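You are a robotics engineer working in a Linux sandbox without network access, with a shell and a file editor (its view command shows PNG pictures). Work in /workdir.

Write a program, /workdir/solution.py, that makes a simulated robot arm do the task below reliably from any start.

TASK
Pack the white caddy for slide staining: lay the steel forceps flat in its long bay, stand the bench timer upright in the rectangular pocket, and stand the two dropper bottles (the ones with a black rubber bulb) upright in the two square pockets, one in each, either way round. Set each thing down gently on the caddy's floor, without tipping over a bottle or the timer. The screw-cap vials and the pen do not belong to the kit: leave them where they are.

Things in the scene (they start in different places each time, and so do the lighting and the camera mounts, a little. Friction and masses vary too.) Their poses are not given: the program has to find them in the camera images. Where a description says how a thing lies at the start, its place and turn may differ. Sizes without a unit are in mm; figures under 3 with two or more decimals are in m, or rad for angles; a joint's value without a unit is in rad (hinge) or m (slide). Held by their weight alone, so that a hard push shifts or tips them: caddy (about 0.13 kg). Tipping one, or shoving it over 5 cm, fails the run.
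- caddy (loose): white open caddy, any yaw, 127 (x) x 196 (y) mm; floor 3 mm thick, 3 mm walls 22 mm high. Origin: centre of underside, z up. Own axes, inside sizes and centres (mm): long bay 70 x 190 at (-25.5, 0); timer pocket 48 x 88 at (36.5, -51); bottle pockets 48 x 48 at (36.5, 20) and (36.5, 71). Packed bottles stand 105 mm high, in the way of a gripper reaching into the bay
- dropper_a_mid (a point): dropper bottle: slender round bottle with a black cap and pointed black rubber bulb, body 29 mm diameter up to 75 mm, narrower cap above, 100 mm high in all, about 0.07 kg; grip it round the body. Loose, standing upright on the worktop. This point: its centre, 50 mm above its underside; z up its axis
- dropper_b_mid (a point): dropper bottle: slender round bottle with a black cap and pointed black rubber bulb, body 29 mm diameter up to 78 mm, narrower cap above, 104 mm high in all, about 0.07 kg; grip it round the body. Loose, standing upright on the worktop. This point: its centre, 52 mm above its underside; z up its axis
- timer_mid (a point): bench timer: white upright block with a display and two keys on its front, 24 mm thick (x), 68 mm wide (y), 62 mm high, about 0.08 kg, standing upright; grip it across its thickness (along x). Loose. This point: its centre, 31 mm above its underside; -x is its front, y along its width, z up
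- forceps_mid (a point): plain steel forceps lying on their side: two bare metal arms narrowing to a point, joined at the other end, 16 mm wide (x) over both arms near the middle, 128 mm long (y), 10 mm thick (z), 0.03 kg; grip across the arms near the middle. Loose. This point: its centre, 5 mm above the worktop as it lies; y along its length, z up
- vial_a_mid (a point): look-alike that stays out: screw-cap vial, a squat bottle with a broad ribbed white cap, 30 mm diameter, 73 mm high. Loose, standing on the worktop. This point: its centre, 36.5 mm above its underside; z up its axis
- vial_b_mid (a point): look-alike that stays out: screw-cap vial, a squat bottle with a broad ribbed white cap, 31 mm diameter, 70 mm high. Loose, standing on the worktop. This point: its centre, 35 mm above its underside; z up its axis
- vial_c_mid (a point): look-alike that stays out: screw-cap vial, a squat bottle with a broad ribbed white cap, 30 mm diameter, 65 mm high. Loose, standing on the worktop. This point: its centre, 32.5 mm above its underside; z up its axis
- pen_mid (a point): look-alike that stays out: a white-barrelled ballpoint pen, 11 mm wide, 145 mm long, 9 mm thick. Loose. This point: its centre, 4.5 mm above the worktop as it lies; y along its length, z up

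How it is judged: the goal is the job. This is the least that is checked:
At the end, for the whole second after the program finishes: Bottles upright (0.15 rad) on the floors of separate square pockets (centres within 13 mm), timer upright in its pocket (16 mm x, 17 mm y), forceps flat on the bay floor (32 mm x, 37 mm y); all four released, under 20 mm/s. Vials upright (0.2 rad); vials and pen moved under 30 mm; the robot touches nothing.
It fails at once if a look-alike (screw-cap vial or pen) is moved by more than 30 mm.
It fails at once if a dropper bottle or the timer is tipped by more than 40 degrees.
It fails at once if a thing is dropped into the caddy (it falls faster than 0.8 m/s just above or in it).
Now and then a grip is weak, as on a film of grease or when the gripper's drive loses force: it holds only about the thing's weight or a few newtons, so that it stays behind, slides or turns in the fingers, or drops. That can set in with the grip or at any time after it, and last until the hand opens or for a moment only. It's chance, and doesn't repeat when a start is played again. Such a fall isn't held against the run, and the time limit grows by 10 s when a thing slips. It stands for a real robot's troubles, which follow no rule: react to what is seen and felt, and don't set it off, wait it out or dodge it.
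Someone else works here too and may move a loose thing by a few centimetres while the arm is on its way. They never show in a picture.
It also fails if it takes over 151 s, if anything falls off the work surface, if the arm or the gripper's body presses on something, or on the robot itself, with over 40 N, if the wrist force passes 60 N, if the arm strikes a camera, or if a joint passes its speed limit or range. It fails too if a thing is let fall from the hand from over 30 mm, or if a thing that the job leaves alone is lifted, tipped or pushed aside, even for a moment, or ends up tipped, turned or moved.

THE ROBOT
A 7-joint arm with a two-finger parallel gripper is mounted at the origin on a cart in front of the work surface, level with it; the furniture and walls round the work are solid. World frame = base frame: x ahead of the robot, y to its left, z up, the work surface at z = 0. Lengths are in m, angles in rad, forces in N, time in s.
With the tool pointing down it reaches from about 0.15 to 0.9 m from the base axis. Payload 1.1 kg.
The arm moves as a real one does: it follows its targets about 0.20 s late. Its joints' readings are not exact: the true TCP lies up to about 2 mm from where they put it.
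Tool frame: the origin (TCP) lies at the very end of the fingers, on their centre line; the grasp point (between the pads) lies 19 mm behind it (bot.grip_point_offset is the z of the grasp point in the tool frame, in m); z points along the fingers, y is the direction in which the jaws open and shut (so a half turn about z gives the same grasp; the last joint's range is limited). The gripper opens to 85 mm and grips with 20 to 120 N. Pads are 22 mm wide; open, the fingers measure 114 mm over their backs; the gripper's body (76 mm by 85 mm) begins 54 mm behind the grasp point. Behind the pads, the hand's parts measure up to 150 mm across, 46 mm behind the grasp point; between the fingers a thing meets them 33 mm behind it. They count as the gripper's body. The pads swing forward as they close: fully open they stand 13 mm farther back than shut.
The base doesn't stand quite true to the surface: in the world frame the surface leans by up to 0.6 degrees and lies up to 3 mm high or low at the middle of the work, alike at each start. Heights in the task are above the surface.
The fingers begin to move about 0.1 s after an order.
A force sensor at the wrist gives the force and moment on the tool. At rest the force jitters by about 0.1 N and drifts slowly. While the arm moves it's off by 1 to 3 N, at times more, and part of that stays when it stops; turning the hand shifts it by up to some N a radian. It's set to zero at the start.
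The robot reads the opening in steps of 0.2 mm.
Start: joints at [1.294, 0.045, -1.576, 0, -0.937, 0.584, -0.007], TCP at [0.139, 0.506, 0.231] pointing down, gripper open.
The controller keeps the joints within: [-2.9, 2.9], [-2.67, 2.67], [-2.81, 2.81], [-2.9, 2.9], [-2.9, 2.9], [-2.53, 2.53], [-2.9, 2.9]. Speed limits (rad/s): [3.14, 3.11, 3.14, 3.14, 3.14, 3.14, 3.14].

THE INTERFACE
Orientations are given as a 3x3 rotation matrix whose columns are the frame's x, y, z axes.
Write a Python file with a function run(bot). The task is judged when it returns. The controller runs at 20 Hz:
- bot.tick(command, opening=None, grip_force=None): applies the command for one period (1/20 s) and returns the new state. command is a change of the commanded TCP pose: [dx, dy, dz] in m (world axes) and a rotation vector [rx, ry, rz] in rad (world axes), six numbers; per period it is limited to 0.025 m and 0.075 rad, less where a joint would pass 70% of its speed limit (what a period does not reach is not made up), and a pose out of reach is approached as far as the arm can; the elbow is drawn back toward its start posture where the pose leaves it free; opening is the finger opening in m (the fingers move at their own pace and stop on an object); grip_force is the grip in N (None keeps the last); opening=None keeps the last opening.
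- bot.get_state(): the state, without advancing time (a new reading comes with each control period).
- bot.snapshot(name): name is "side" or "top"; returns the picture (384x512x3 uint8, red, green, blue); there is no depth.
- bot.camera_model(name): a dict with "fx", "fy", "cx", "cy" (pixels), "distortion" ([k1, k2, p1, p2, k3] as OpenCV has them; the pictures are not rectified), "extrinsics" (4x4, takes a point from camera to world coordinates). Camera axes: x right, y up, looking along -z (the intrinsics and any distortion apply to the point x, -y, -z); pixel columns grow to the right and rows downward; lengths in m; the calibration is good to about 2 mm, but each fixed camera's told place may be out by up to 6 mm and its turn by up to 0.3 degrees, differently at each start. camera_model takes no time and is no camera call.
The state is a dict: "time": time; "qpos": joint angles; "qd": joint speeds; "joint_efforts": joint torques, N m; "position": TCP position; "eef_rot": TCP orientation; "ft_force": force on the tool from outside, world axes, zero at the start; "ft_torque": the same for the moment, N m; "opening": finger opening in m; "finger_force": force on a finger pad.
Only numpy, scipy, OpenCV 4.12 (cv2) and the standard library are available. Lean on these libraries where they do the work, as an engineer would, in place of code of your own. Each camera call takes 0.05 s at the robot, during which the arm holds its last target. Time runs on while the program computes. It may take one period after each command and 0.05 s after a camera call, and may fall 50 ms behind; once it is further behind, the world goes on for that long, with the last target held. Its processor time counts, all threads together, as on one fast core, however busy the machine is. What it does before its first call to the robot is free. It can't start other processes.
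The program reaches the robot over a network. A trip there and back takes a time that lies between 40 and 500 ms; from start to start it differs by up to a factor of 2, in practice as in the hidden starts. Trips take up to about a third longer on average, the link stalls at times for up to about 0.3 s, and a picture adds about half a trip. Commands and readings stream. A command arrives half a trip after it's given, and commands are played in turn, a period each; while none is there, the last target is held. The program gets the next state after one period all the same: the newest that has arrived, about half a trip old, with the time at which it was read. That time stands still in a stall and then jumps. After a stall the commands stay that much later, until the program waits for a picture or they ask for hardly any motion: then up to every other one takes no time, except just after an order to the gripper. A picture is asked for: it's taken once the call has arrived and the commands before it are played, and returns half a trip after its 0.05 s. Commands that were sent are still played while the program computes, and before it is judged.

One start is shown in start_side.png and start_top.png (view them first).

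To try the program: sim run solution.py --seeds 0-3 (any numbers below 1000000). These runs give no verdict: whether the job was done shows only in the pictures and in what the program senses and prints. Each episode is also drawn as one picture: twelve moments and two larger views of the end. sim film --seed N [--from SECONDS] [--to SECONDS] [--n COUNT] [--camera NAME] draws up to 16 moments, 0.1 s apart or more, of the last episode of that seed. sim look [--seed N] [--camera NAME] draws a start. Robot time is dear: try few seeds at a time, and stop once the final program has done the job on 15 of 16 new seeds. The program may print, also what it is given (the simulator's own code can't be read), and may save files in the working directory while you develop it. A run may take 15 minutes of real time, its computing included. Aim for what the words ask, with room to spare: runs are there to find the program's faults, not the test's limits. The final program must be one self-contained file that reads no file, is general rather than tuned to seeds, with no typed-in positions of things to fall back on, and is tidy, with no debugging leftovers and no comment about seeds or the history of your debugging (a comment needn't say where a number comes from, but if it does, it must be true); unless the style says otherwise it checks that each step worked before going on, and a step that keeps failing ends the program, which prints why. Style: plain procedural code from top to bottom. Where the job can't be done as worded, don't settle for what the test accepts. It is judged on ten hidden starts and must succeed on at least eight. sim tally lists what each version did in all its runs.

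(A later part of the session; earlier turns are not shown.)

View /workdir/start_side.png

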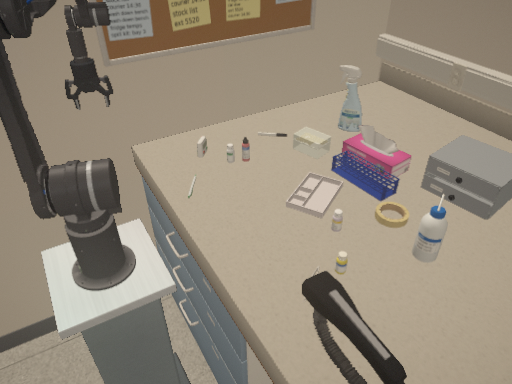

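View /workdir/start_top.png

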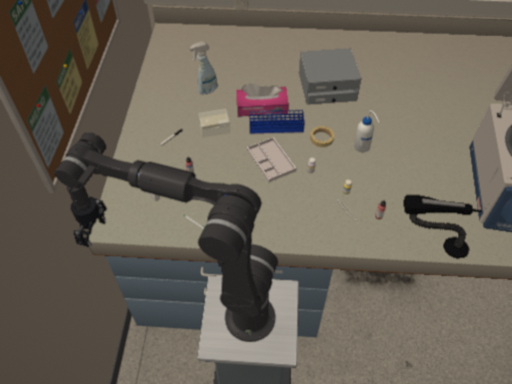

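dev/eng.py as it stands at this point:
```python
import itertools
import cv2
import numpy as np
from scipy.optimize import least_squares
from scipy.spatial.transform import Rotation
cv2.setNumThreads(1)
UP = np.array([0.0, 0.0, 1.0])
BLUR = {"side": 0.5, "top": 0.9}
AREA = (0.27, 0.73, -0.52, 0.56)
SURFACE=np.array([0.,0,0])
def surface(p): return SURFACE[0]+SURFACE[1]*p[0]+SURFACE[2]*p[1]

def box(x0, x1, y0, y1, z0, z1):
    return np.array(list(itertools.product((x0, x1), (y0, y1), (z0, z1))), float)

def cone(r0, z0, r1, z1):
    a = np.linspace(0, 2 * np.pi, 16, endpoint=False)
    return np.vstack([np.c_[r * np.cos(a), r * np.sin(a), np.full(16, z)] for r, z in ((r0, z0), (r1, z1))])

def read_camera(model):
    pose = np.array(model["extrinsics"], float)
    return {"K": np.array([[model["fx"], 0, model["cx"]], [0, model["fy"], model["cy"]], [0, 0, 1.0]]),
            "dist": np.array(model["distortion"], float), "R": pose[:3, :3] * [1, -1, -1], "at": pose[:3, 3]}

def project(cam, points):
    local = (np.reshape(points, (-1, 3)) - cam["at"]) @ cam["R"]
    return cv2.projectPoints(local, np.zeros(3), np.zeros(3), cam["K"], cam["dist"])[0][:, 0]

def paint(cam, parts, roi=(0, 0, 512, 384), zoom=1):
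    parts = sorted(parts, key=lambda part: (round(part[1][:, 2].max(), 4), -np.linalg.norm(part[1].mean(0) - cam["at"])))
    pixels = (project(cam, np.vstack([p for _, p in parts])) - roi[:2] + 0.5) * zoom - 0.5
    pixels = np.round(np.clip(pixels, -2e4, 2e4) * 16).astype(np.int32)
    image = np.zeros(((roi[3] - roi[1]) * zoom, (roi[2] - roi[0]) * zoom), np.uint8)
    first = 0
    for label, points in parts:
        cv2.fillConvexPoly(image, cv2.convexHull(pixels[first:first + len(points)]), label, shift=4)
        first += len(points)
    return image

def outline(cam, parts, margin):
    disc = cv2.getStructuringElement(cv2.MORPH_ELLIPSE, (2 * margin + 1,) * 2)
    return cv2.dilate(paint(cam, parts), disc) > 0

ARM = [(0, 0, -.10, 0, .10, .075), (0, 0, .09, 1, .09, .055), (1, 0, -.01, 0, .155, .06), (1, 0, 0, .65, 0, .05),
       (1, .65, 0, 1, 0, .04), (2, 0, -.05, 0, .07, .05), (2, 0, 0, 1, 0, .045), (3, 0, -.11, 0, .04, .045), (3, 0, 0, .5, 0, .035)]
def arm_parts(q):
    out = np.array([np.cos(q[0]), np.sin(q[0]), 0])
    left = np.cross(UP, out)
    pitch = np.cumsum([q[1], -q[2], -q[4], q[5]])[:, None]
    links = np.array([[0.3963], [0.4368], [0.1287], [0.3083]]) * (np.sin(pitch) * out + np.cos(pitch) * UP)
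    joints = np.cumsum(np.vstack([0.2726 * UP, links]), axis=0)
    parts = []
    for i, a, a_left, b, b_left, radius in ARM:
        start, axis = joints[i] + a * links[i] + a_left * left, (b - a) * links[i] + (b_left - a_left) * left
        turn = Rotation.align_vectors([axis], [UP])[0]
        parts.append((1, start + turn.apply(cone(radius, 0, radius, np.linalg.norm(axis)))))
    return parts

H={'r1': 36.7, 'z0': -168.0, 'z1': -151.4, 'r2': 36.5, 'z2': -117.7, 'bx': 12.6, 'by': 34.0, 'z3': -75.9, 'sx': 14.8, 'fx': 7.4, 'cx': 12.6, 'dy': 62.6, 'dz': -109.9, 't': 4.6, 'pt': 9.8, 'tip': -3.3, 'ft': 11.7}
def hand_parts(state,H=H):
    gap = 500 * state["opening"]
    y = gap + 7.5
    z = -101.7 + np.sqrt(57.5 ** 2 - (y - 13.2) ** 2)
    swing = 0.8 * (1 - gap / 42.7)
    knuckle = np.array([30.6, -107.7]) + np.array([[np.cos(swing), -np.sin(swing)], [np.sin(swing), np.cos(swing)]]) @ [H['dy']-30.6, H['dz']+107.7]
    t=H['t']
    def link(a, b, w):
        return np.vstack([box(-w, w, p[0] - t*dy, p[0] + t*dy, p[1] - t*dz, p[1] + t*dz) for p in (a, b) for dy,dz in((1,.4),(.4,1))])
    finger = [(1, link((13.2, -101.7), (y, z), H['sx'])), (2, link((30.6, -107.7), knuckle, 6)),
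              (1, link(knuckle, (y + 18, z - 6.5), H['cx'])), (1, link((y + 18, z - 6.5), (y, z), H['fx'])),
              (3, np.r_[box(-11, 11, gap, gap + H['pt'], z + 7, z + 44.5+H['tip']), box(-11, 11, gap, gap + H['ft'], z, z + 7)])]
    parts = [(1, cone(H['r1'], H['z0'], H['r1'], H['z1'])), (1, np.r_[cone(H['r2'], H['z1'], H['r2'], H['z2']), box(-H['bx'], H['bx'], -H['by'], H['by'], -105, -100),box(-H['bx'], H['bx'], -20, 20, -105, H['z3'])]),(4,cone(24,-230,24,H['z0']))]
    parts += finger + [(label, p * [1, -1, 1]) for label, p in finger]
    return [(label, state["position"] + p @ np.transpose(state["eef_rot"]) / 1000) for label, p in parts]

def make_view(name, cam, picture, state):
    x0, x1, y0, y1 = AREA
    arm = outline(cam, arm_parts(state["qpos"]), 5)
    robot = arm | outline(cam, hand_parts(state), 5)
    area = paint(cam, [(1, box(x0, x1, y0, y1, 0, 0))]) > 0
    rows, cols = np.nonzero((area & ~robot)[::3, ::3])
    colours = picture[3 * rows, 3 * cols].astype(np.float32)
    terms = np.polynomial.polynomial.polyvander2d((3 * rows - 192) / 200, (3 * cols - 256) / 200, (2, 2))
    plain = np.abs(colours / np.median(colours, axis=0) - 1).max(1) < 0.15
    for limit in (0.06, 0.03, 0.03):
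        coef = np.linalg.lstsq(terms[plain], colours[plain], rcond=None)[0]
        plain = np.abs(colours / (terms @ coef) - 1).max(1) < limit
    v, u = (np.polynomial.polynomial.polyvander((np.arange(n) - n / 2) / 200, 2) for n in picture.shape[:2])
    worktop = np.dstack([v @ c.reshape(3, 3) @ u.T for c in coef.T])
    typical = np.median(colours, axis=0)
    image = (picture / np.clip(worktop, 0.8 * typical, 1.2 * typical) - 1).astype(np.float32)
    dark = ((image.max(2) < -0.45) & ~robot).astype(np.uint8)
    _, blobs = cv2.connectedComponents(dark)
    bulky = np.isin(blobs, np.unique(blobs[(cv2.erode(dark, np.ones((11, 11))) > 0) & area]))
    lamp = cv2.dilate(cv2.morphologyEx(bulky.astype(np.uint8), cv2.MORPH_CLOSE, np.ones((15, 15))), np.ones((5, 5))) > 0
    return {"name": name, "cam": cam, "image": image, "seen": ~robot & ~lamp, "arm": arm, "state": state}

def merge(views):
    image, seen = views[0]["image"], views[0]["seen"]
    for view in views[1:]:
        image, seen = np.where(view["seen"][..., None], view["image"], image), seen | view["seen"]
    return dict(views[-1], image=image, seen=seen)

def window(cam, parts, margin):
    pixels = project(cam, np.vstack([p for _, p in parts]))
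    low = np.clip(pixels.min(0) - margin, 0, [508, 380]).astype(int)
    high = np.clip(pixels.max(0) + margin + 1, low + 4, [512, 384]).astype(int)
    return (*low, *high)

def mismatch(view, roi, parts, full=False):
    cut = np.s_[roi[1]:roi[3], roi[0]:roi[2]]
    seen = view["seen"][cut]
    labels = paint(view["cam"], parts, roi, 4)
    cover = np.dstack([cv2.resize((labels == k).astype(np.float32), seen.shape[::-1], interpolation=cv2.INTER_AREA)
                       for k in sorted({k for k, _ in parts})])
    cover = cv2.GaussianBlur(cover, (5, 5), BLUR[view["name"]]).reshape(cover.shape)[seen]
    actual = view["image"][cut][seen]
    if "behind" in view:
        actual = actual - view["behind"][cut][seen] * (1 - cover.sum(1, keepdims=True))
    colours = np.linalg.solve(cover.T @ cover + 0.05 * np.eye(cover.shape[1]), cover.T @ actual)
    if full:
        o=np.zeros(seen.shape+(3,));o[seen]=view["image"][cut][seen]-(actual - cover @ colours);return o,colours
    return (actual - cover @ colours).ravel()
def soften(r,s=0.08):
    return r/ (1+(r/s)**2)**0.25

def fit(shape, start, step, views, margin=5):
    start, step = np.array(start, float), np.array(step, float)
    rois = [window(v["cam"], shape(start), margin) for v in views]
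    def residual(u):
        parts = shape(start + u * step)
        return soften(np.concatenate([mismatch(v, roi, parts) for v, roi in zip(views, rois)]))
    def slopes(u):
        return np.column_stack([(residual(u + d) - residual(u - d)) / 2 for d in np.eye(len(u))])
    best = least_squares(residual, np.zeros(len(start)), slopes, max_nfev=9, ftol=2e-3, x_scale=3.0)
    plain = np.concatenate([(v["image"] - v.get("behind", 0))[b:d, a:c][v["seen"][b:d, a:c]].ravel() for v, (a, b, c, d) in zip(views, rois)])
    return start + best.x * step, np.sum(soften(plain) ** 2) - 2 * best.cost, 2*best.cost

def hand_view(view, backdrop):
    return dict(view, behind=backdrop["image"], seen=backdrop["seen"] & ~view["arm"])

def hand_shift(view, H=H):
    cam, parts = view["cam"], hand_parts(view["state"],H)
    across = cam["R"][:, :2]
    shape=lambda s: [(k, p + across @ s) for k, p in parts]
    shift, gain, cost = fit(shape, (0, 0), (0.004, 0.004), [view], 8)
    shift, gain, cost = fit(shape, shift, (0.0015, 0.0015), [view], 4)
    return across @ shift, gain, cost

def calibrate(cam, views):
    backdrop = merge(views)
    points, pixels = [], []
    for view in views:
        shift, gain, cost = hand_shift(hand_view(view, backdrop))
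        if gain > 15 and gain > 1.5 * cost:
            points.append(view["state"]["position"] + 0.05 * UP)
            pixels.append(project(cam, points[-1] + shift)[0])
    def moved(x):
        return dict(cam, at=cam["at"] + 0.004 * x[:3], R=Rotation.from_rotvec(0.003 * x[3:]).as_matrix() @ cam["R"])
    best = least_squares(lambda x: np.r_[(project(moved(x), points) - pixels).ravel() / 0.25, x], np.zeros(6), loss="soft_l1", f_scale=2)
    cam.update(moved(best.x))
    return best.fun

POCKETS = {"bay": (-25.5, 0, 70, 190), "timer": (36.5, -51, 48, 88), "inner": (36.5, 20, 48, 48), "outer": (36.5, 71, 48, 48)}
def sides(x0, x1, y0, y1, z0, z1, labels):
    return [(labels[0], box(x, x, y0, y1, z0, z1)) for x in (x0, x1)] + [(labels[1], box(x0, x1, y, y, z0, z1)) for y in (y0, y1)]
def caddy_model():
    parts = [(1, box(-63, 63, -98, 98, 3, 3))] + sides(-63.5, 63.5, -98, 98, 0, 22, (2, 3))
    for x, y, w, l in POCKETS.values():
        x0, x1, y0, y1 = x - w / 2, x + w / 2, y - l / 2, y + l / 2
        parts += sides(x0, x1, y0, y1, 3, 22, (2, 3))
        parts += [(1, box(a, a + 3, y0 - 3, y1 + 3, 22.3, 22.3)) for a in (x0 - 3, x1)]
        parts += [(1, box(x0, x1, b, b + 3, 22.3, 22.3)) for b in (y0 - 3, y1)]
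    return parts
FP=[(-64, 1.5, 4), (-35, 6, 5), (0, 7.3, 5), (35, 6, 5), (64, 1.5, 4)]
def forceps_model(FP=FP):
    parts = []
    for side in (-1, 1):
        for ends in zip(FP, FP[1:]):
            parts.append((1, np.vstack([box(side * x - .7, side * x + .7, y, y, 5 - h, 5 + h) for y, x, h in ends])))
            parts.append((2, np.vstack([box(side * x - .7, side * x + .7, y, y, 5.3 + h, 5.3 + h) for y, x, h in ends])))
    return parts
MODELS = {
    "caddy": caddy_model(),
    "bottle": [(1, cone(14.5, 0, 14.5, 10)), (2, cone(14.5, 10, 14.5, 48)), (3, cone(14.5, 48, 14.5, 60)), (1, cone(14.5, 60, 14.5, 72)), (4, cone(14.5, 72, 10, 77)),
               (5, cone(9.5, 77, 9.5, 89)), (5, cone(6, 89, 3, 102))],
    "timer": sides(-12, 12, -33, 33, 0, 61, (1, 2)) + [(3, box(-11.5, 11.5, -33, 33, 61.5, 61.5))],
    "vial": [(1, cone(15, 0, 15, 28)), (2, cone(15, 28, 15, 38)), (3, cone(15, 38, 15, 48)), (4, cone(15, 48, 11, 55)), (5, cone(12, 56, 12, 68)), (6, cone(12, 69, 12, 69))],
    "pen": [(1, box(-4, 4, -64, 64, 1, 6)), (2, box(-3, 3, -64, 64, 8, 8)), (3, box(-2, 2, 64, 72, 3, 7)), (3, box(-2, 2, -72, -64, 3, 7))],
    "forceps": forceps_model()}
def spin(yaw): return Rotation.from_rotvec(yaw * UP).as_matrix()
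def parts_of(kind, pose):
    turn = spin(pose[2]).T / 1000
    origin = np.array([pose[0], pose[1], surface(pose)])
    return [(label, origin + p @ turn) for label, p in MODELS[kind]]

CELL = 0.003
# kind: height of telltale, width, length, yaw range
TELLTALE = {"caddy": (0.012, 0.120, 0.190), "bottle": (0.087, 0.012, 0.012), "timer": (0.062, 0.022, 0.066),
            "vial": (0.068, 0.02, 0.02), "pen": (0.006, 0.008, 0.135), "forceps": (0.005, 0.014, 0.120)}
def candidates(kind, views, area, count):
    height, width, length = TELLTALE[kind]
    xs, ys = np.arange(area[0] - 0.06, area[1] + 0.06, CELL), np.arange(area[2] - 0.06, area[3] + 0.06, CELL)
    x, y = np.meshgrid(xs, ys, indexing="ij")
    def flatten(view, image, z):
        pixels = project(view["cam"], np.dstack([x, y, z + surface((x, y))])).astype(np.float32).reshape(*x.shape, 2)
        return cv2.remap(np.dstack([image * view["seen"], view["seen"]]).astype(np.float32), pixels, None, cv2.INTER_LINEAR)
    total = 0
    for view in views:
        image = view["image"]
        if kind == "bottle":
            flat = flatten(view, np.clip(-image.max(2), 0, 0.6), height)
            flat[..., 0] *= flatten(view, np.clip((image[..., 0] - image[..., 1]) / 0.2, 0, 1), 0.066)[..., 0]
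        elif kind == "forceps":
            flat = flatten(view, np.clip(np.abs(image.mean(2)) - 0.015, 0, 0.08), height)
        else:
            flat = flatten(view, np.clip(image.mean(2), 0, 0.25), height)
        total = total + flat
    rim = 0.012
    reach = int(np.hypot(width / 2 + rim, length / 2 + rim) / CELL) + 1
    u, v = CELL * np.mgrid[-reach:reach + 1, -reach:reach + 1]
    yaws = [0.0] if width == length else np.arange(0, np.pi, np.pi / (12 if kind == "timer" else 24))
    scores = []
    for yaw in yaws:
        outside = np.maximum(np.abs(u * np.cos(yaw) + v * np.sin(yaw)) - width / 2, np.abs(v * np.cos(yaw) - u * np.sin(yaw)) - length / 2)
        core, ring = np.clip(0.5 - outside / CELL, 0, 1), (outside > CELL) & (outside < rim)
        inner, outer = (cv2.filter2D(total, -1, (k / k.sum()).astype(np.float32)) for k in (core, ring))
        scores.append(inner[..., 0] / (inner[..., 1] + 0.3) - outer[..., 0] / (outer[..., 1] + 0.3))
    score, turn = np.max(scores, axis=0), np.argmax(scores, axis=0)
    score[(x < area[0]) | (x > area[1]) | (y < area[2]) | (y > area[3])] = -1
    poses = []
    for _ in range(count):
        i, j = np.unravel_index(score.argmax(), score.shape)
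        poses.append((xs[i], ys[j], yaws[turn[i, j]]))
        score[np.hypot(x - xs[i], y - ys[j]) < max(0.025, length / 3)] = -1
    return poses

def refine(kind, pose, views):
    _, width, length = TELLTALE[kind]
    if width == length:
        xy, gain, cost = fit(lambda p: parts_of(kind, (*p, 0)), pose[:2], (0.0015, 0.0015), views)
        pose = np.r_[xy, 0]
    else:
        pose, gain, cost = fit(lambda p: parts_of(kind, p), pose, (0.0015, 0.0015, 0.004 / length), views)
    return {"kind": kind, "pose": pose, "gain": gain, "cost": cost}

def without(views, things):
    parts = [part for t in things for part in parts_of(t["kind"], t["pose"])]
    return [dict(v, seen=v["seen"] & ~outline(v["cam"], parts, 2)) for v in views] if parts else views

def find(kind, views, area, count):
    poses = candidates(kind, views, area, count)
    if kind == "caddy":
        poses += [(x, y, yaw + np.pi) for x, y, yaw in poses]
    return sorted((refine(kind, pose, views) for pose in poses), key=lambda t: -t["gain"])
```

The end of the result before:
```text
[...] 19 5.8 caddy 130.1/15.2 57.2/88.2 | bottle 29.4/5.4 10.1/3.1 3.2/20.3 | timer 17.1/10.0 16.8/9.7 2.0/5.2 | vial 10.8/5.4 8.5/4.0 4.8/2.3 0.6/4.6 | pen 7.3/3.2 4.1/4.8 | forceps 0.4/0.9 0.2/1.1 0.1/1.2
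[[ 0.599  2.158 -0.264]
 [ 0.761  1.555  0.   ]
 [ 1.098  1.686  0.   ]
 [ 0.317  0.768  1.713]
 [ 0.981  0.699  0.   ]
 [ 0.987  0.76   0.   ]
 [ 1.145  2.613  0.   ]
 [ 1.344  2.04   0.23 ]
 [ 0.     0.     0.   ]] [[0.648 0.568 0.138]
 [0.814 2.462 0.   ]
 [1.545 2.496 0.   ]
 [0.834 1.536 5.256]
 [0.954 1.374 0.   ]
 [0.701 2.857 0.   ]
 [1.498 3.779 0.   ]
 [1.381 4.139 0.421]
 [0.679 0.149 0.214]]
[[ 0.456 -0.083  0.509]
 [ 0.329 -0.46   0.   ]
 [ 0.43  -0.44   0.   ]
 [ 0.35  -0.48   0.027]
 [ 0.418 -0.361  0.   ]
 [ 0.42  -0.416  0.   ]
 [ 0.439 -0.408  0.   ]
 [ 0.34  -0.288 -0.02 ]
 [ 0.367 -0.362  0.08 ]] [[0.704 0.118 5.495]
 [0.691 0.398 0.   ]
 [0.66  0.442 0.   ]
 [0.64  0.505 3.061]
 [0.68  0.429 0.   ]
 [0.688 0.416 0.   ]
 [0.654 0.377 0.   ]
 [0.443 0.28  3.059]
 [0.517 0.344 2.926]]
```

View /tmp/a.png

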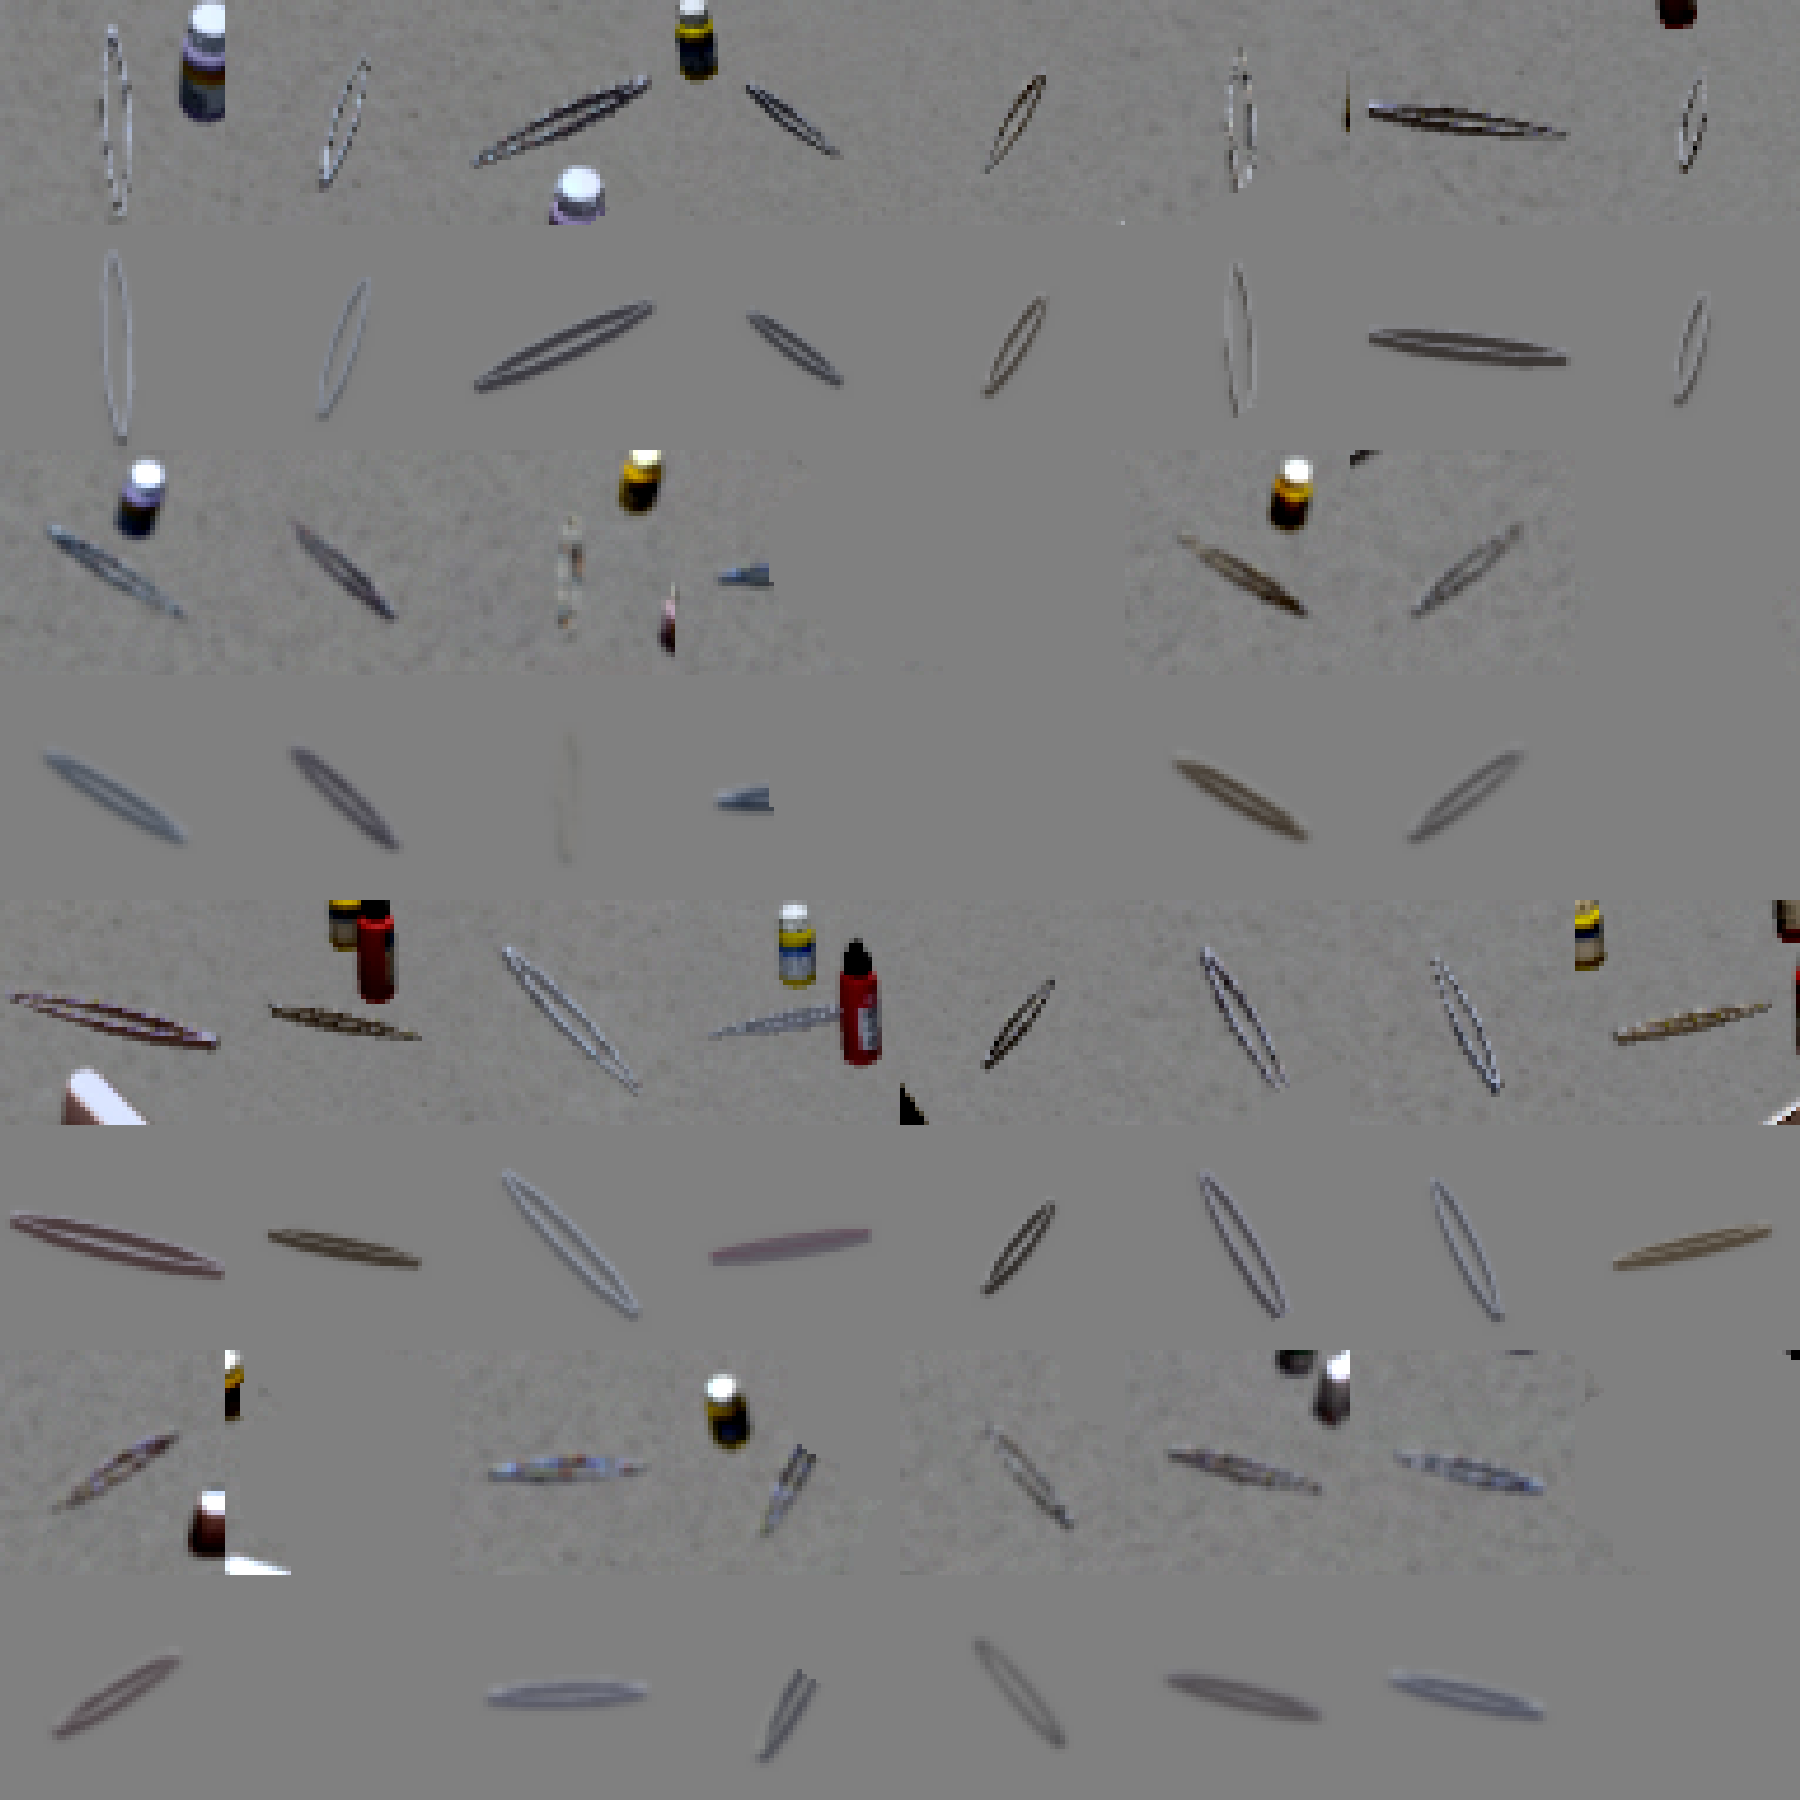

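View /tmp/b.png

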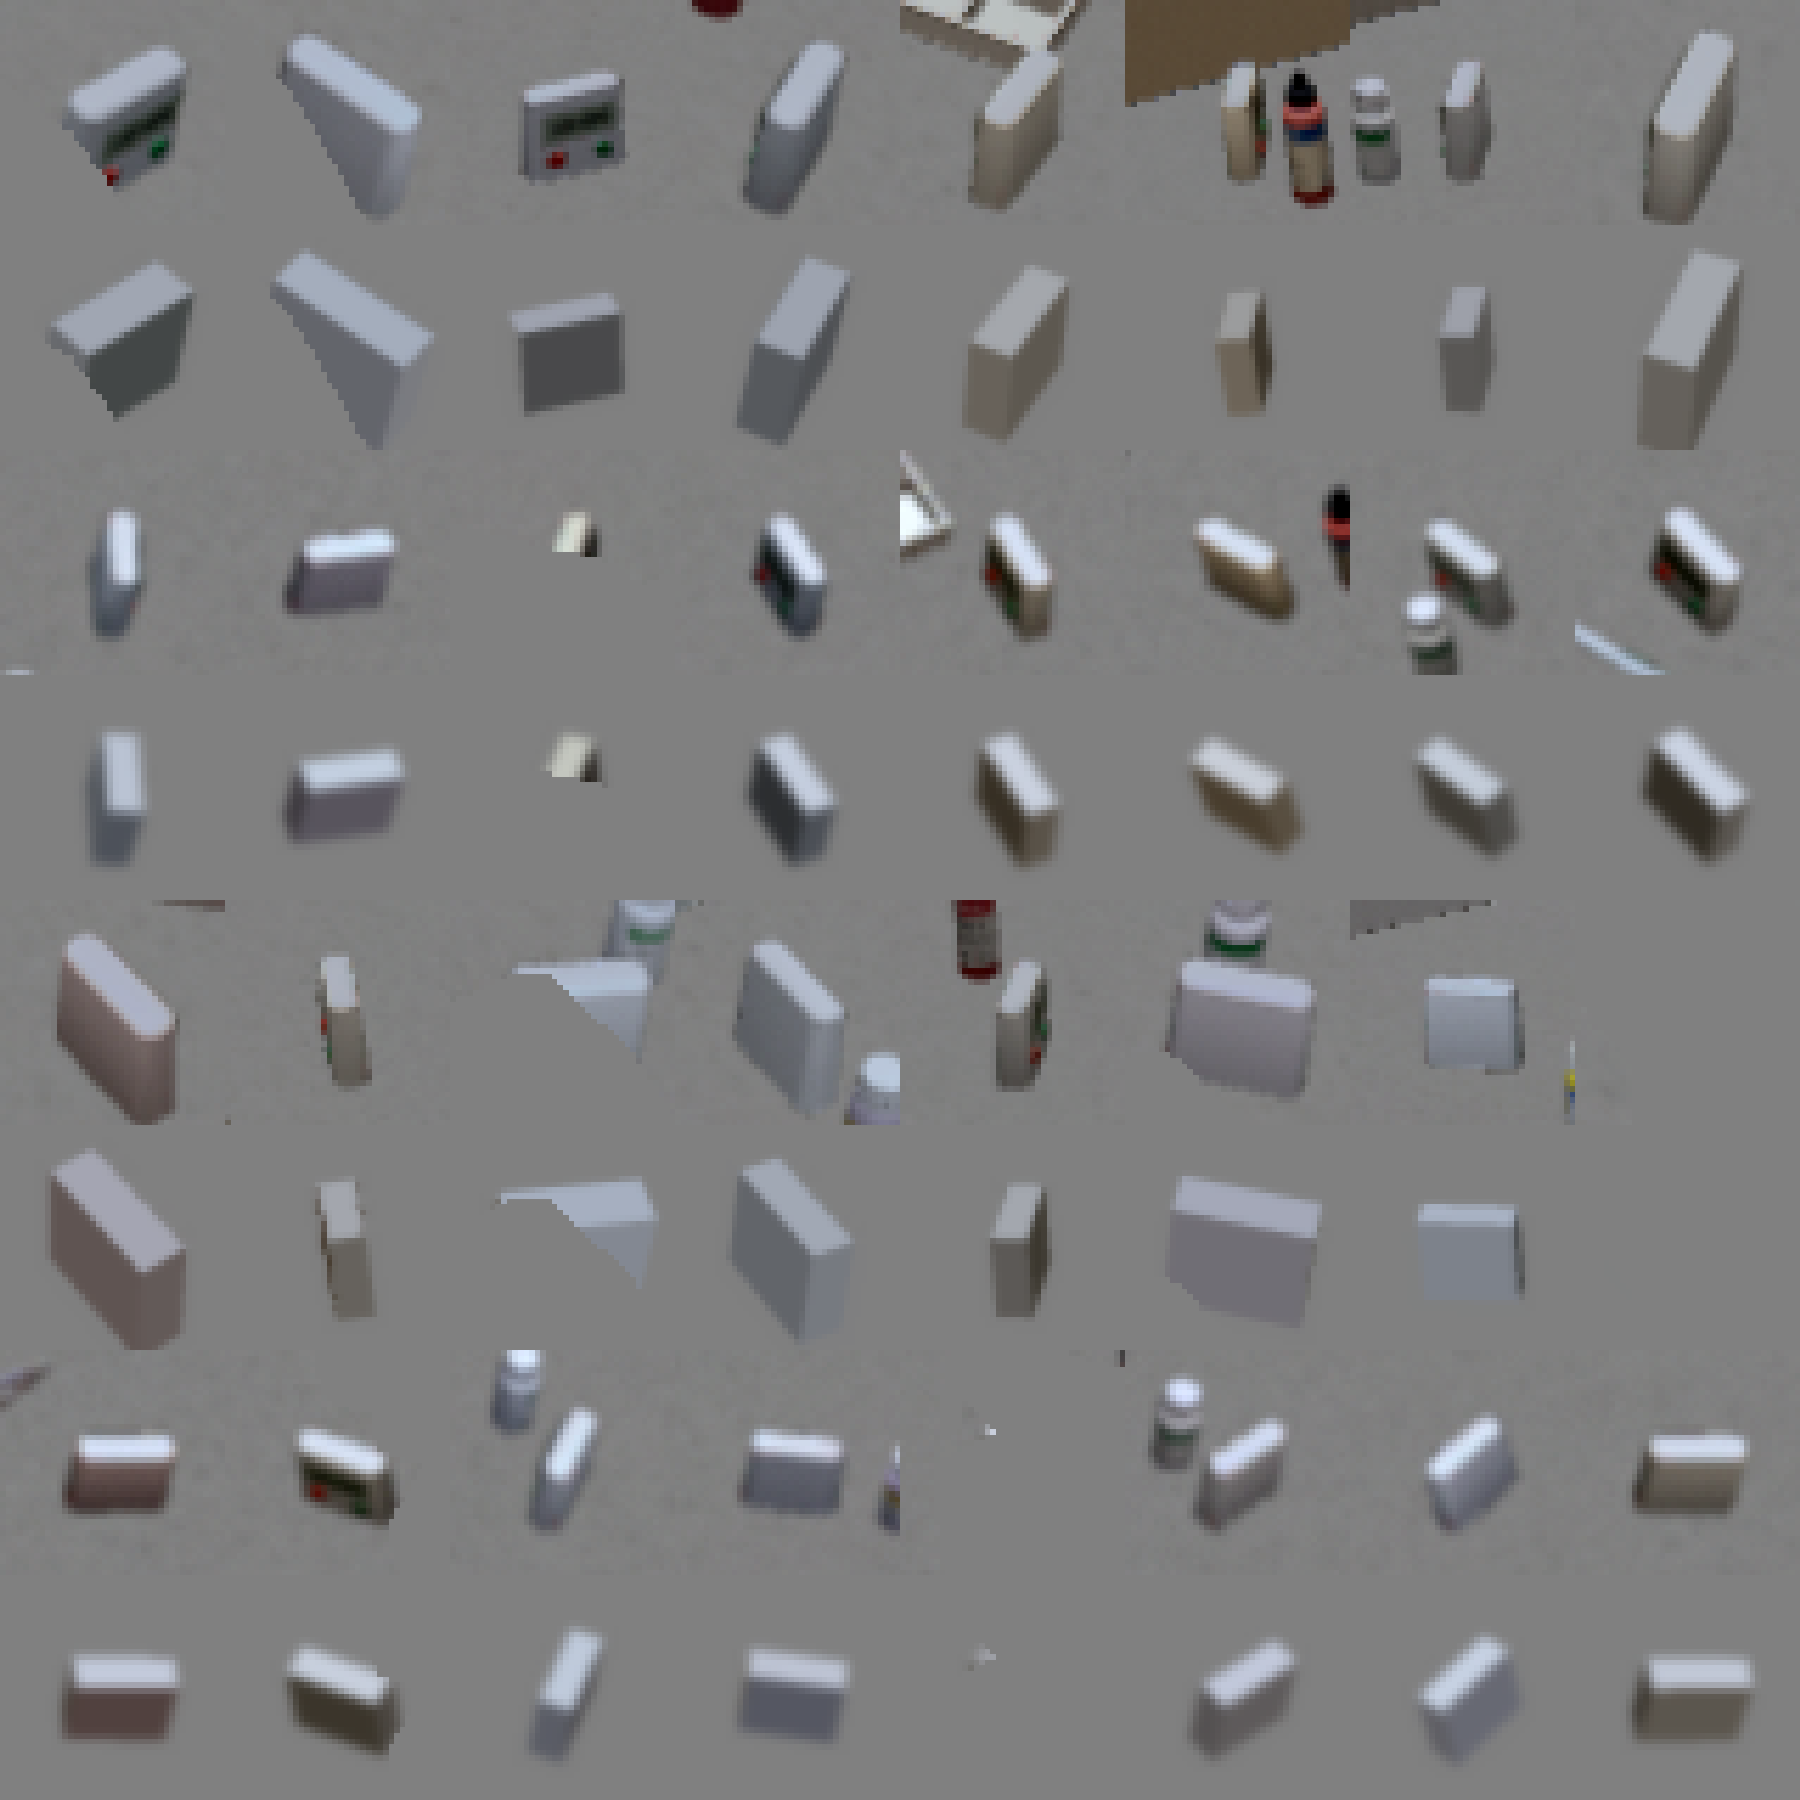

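```bash
cd /workdir/dev; python3 - <<'E'
s=open('eng.py').read()
s=s.replace('''MODELS = {''','''def timer_model(t=10,w=33,c=5,h=61,d0=30,d1=52):
    corners = [(t, w - c), (t, 23), (t, -23), (t, c - w), (t - c, -w)]
    corners += [(-x, -y) for x, y in corners]
    parts = [(1, np.array([(x, y, h + 0.3) for x, y in corners]))]
    for z0, z1, middle in ((0, d0, 6), (d0, d1, 7), (d1, h, 2)):
        for label, a, b in zip(2 * [2, middle, 2, 3, 4], corners, corners[1:] + corners[:1]):
            parts.append((label, np.array([(*p, z) for p in (a, b) for z in (z0, z1)])))
    return parts
def timer_model(t=10,w=33,c=5,h=61,d0=30,d1=52):
    corners = [(t - c, w), (t, w - c), (t, 23), (t, -23), (t, c - w), (t - c, -w)]
    corners += [(-x, -y) for x, y in corners]
    parts = [(1, np.array([(x, y, h + 0.3) for x, y in corners]))]
    for z0, z1, middle in ((0, d0, 6), (d0, d1, 7), (d1, h, 2)):
        for label, a, b in zip(2 * [5, 2, middle, 2, 3, 4], corners, corners[1:] + corners[:1]):
            parts.append((label, np.array([(*p, z) for p in (a, b) for z in (z0, z1)])))
    return parts
MODELS = {''')
s=s.replace('"timer": sides(-12, 12, -33, 33, 0, 61, (1, 2)) + [(3, box(-11.5, 11.5, -33, 33, 61.5, 61.5))],','"timer": timer_model(),')
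s=s.replace('parts.append((1, np.vstack([box(side','parts.append((2 + side, np.vstack([box(side')
s=s.replace('key=lambda t: -t["gain"])','key=lambda t: -t["gain"]*abs(t["gain"])/(t["gain"]+t["cost"]))')
open('eng.py','w').write(s)
E
cp eng.py touch.py; cat >> touch.py <<'E'
import pickle,hashlib,time
def run(bot):
    D={'cam':{n:bot.camera_model(n) for n in('side','top')},'img':[],'touch':[]}
    s=bot.get_state()
    def snap():
        for n in ('side','top'):
            im=bot.snapshot(n); D['img'].append((n,im,bot.get_state()))
    p=np.array(s['position']);yaw=np.arctan2(s['eef_rot'][1,0],s['eef_rot'][0,0])
    def go(t,y,T=None,op=None):
        nonlocal p,yaw
        d=np.array(t)-p;n=int(20*(0.5+np.linalg.norm(d)/.35))
        u=np.linspace(0,1,n+1);u=np.diff(3*u**2-2*u**3)
        for k in list(u)+[0]*12: s=bot.tick(np.r_[d*k,0,0,(y-yaw)*k],op)
        p=p+d;yaw=y
    snap()
    for t,y in (((.6,.4,.16),.8),((.3,.2,.16),.7),((.3,-.1,.16),.5),((.52,-.28,.16),.4)): go(t,y);snap()
    t0=time.process_time();T0=bot.get_state()['time']
    views=[]
    for n in ('side','top'):
        cam=read_camera(D['cam'][n])
        V=[make_view(n,cam,im,s) for m,im,s in D['img'] if m==n];r=calibrate(cam,V);views.append(merge(V))
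    things=[]
    for kind,n,c in (('caddy',1,1),('bottle',2,3),('timer',1,3),('vial',3,4),('pen',1,2),('forceps',1,3)):
        things+=find(kind,without(views,things),AREA,c)[:n]
    for i in range(4): s=bot.tick(np.zeros(6))
    print('cpu',time.process_time()-t0,s['time']-T0)
    for c in ((.66,-.33),(.33,-.25),(.33,.4),(.68,.33)):
        G=[np.array(c)+[a,b] for a in np.arange(-.1,.05,.02) for b in np.arange(-.06,.15,.02)]
        G=[g for g in G if g[0]>.32 and min(np.hypot(*(g-t['pose'][:2]))-(.07 if t['kind']=='caddy' else 0) for t in things)>.12]
        if not G: continue
        g=min(G,key=lambda g:np.hypot(*(g-c)));y=np.arctan2(g[1],g[0])
        go([*g,.14],y,op=0.016);go([*g,.009],y)
        f0=np.mean([bot.tick(np.zeros(6))['ft_force'][2] for i in range(4)]);L=[]
        for i in range(70):
            s=bot.tick([0,0,-.0003,0,0,0]);p[2]-=.0003;L.append((p[2],s['position'][2],s['ft_force'][2]-f0))
            if L[-1][2]>2:break
        for i in range(8): s=bot.tick(np.zeros(6));L.append((p[2],s['position'][2],s['ft_force'][2]-f0))
        print(g.round(3),s['opening'],(np.array(L[-12:])*[1000,1000,1]).T.round(1).tolist());D['touch'].append((g,L))
        go([*g,.14],y)
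    name='/workdir/data/n_%s.pkl'%hashlib.md5(D['cam']['top']['extrinsics'].tobytes()).hexdigest()[:5]
    print(name);pickle.dump(D,open(name,'wb'))
E
cd ..; sim run dev/touch.py --seeds 20-22
```

```text
seed 20: ran (42.8 s, 3.08 s of it while the program computed)
  peaks (forces smoothed over 0.04 s; joint_speed as a share of its limit): {'wrist_N': 38.25, 'joint_speed': 0.42}; upsets: ['dropper_a was moved 26 mm at 1.9 s']
  printed:
    cpu 3.054560322 3.2750000000000004
    [ 0.66 -0.33] 0.016059 [[-1.5, -1.8, -2.1, -2.4, -2.4, -2.4, -2.4, -2.4, -2.4, -2.4, -2.4, -2.4], [0.6, 0.3, 0.0, -0.2, -0.3, -0.3, -0.3, -0.3, -0.3, -0.3, -0.3, -0.3], [-0.5, -0.0, 0.1, 2.9, 4.5, 5.1, 7.7, 9.1, 9.0, 9.0, 9.1, 9.3]]
    [ 0.33 -0.13] 0.016059 [[1.8, 1.5, 1.2, 0.9, 0.9, 0.9, 0.9, 0.9, 0.9, 0.9, 0.9, 0.9], [4.5, 4.2, 3.9, 3.8, 3.8, 3.8, 3.7, 3.7, 3.7, 3.7, 3.7, 3.7], [0.1, -0.2, -0.1, 10.3, 14.9, 18.8, 23.3, 28.9, 33.3, 35.3, 36.3, 36.9]]
    [0.33 0.4 ] 0.016059 [[3.6, 3.3, 3.0, 2.7, 2.7, 2.7, 2.7, 2.7, 2.7, 2.7, 2.7, 2.7], [5.8, 5.5, 5.2, 5.0, 5.0, 5.0, 5.0, 5.0, 5.0, 5.0, 5.0, 5.0], [0.5, 0.2, 0.1, 4.8, 8.5, 10.3, 13.3, 14.4, 15.6, 15.9, 15.9, 16.2]]
    [0.68 0.33] 0.016059 [[0.0, -0.3, -0.6, -0.9, -0.9, -0.9, -0.9, -0.9, -0.9, -0.9, -0.9, -0.9], [2.3, 2.0, 1.7, 1.4, 1.4, 1.4, 1.4, 1.4, 1.4, 1.4, 1.4, 1.4], [-0.3, -0.1, -0.4, 3.7, 4.3, 5.0, 7.8, 8.8, 8.4, 8.8, 8.9, 9.0]]
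    /workdir/data/n_02ba3.pkl
seed 21: ran (43.56 s, 3.08 s of it while the program computed)
  peaks (forces smoothed over 0.04 s; joint_speed as a share of its limit): {'wrist_N': 27.23, 'joint_speed': 0.42}
  printed:
    cpu 3.035166146 3.2834000000000003
    [ 0.66 -0.33] 0.016059 [[-1.8, -2.1, -2.4, -2.7, -2.7, -2.7, -2.7, -2.7, -2.7, -2.7, -2.7, -2.7], [0.5, 0.2, -0.1, -0.2, -0.3, -0.3, -0.3, -0.3, -0.3, -0.3, -0.3, -0.3], [-0.0, 0.0, 0.1, 3.8, 5.2, 5.7, 8.9, 10.0, 10.4, 11.1, 10.9, 11.1]]
    [ 0.33 -0.23] 0.016059 [[1.8, 1.5, 1.2, 0.9, 0.9, 0.9, 0.9, 0.9, 0.9, 0.9, 0.9, 0.9], [4.2, 3.9, 3.6, 3.5, 3.4, 3.4, 3.4, 3.4, 3.4, 3.4, 3.4, 3.4], [0.0, -0.3, -0.0, 6.0, 12.6, 15.7, 19.7, 23.2, 24.7, 25.8, 26.1, 26.3]]
    [0.33 0.44] 0.016059 [[3.6, 3.3, 3.0, 2.7, 2.7, 2.7, 2.7, 2.7, 2.7, 2.7, 2.7, 2.7], [6.0, 5.8, 5.4, 5.1, 5.1, 5.1, 5.1, 5.0, 5.0, 5.0, 5.0, 5.0], [0.0, -0.0, -0.0, 4.3, 7.7, 7.4, 11.1, 13.2, 14.0, 14.4, 14.9, 15.2]]
    [0.68 0.35] 0.016059 [[-0.3, -0.6, -0.9, -1.2, -1.2, -1.2, -1.2, -1.2, -1.2, -1.2, -1.2, -1.2], [2.2, 1.9, 1.6, 1.5, 1.4, 1.4, 1.4, 1.4, 1.4, 1.4, 1.4, 1.4], [0.4, -0.1, -0.1, 3.7, 4.5, 6.1, 9.0, 9.4, 10.4, 10.7, 11.2, 11.4]]
    /workdir/data/n_8fcf3.pkl
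seed 22: ran (37.23 s, 2.93 s of it while the program computed)
  peaks (forces smoothed over 0.04 s; joint_speed as a share of its limit): {'wrist_N': 19.17, 'joint_speed': 0.38}
  printed:
    cpu 2.953811546 3.1333
    [ 0.7  -0.33] 0.016059 [[-2.1, -2.4, -2.7, -3.0, -3.0, -3.0, -3.0, -3.0, -3.0, -3.0, -3.0, -3.0], [0.1, -0.2, -0.5, -0.6, -0.7, -0.7, -0.7, -0.7, -0.7, -0.7, -0.7, -0.7], [-0.1, -0.2, -0.0, 2.6, 3.5, 4.1, 7.9, 8.9, 9.2, 9.9, 10.2, 10.0]]
    [0.33 0.4 ] 0.016059 [[3.3, 3.0, 2.7, 2.4, 2.4, 2.4, 2.4, 2.4, 2.4, 2.4, 2.4, 2.4], [5.7, 5.4, 5.1, 5.0, 5.0, 5.0, 5.0, 4.9, 4.9, 4.9, 4.9, 4.9], [-0.0, -0.0, 0.1, 7.9, 8.9, 11.9, 14.5, 16.8, 17.7, 18.3, 18.4, 18.6]]
    [0.72 0.33] 0.016059 [[-0.6, -0.9, -1.2, -1.5, -1.5, -1.5, -1.5, -1.5, -1.5, -1.5, -1.5, -1.5], [1.9, 1.5, 1.2, 1.0, 1.0, 1.0, 1.0, 1.0, 0.9, 0.9, 0.9, 0.9], [0.4, 0.4, 0.1, 3.7, 3.9, 3.9, 7.8, 8.3, 9.0, 9.3, 9.8, 9.8]]
    /workdir/data/n_afb0e.pkl
seed 20 drawn, picture: /workdir/pics/film_24_20.png
seed 21 drawn, picture: /workdir/pics/film_24_21.png
seed 22 drawn, picture: /workdir/pics/film_24_22.png
3 run
```

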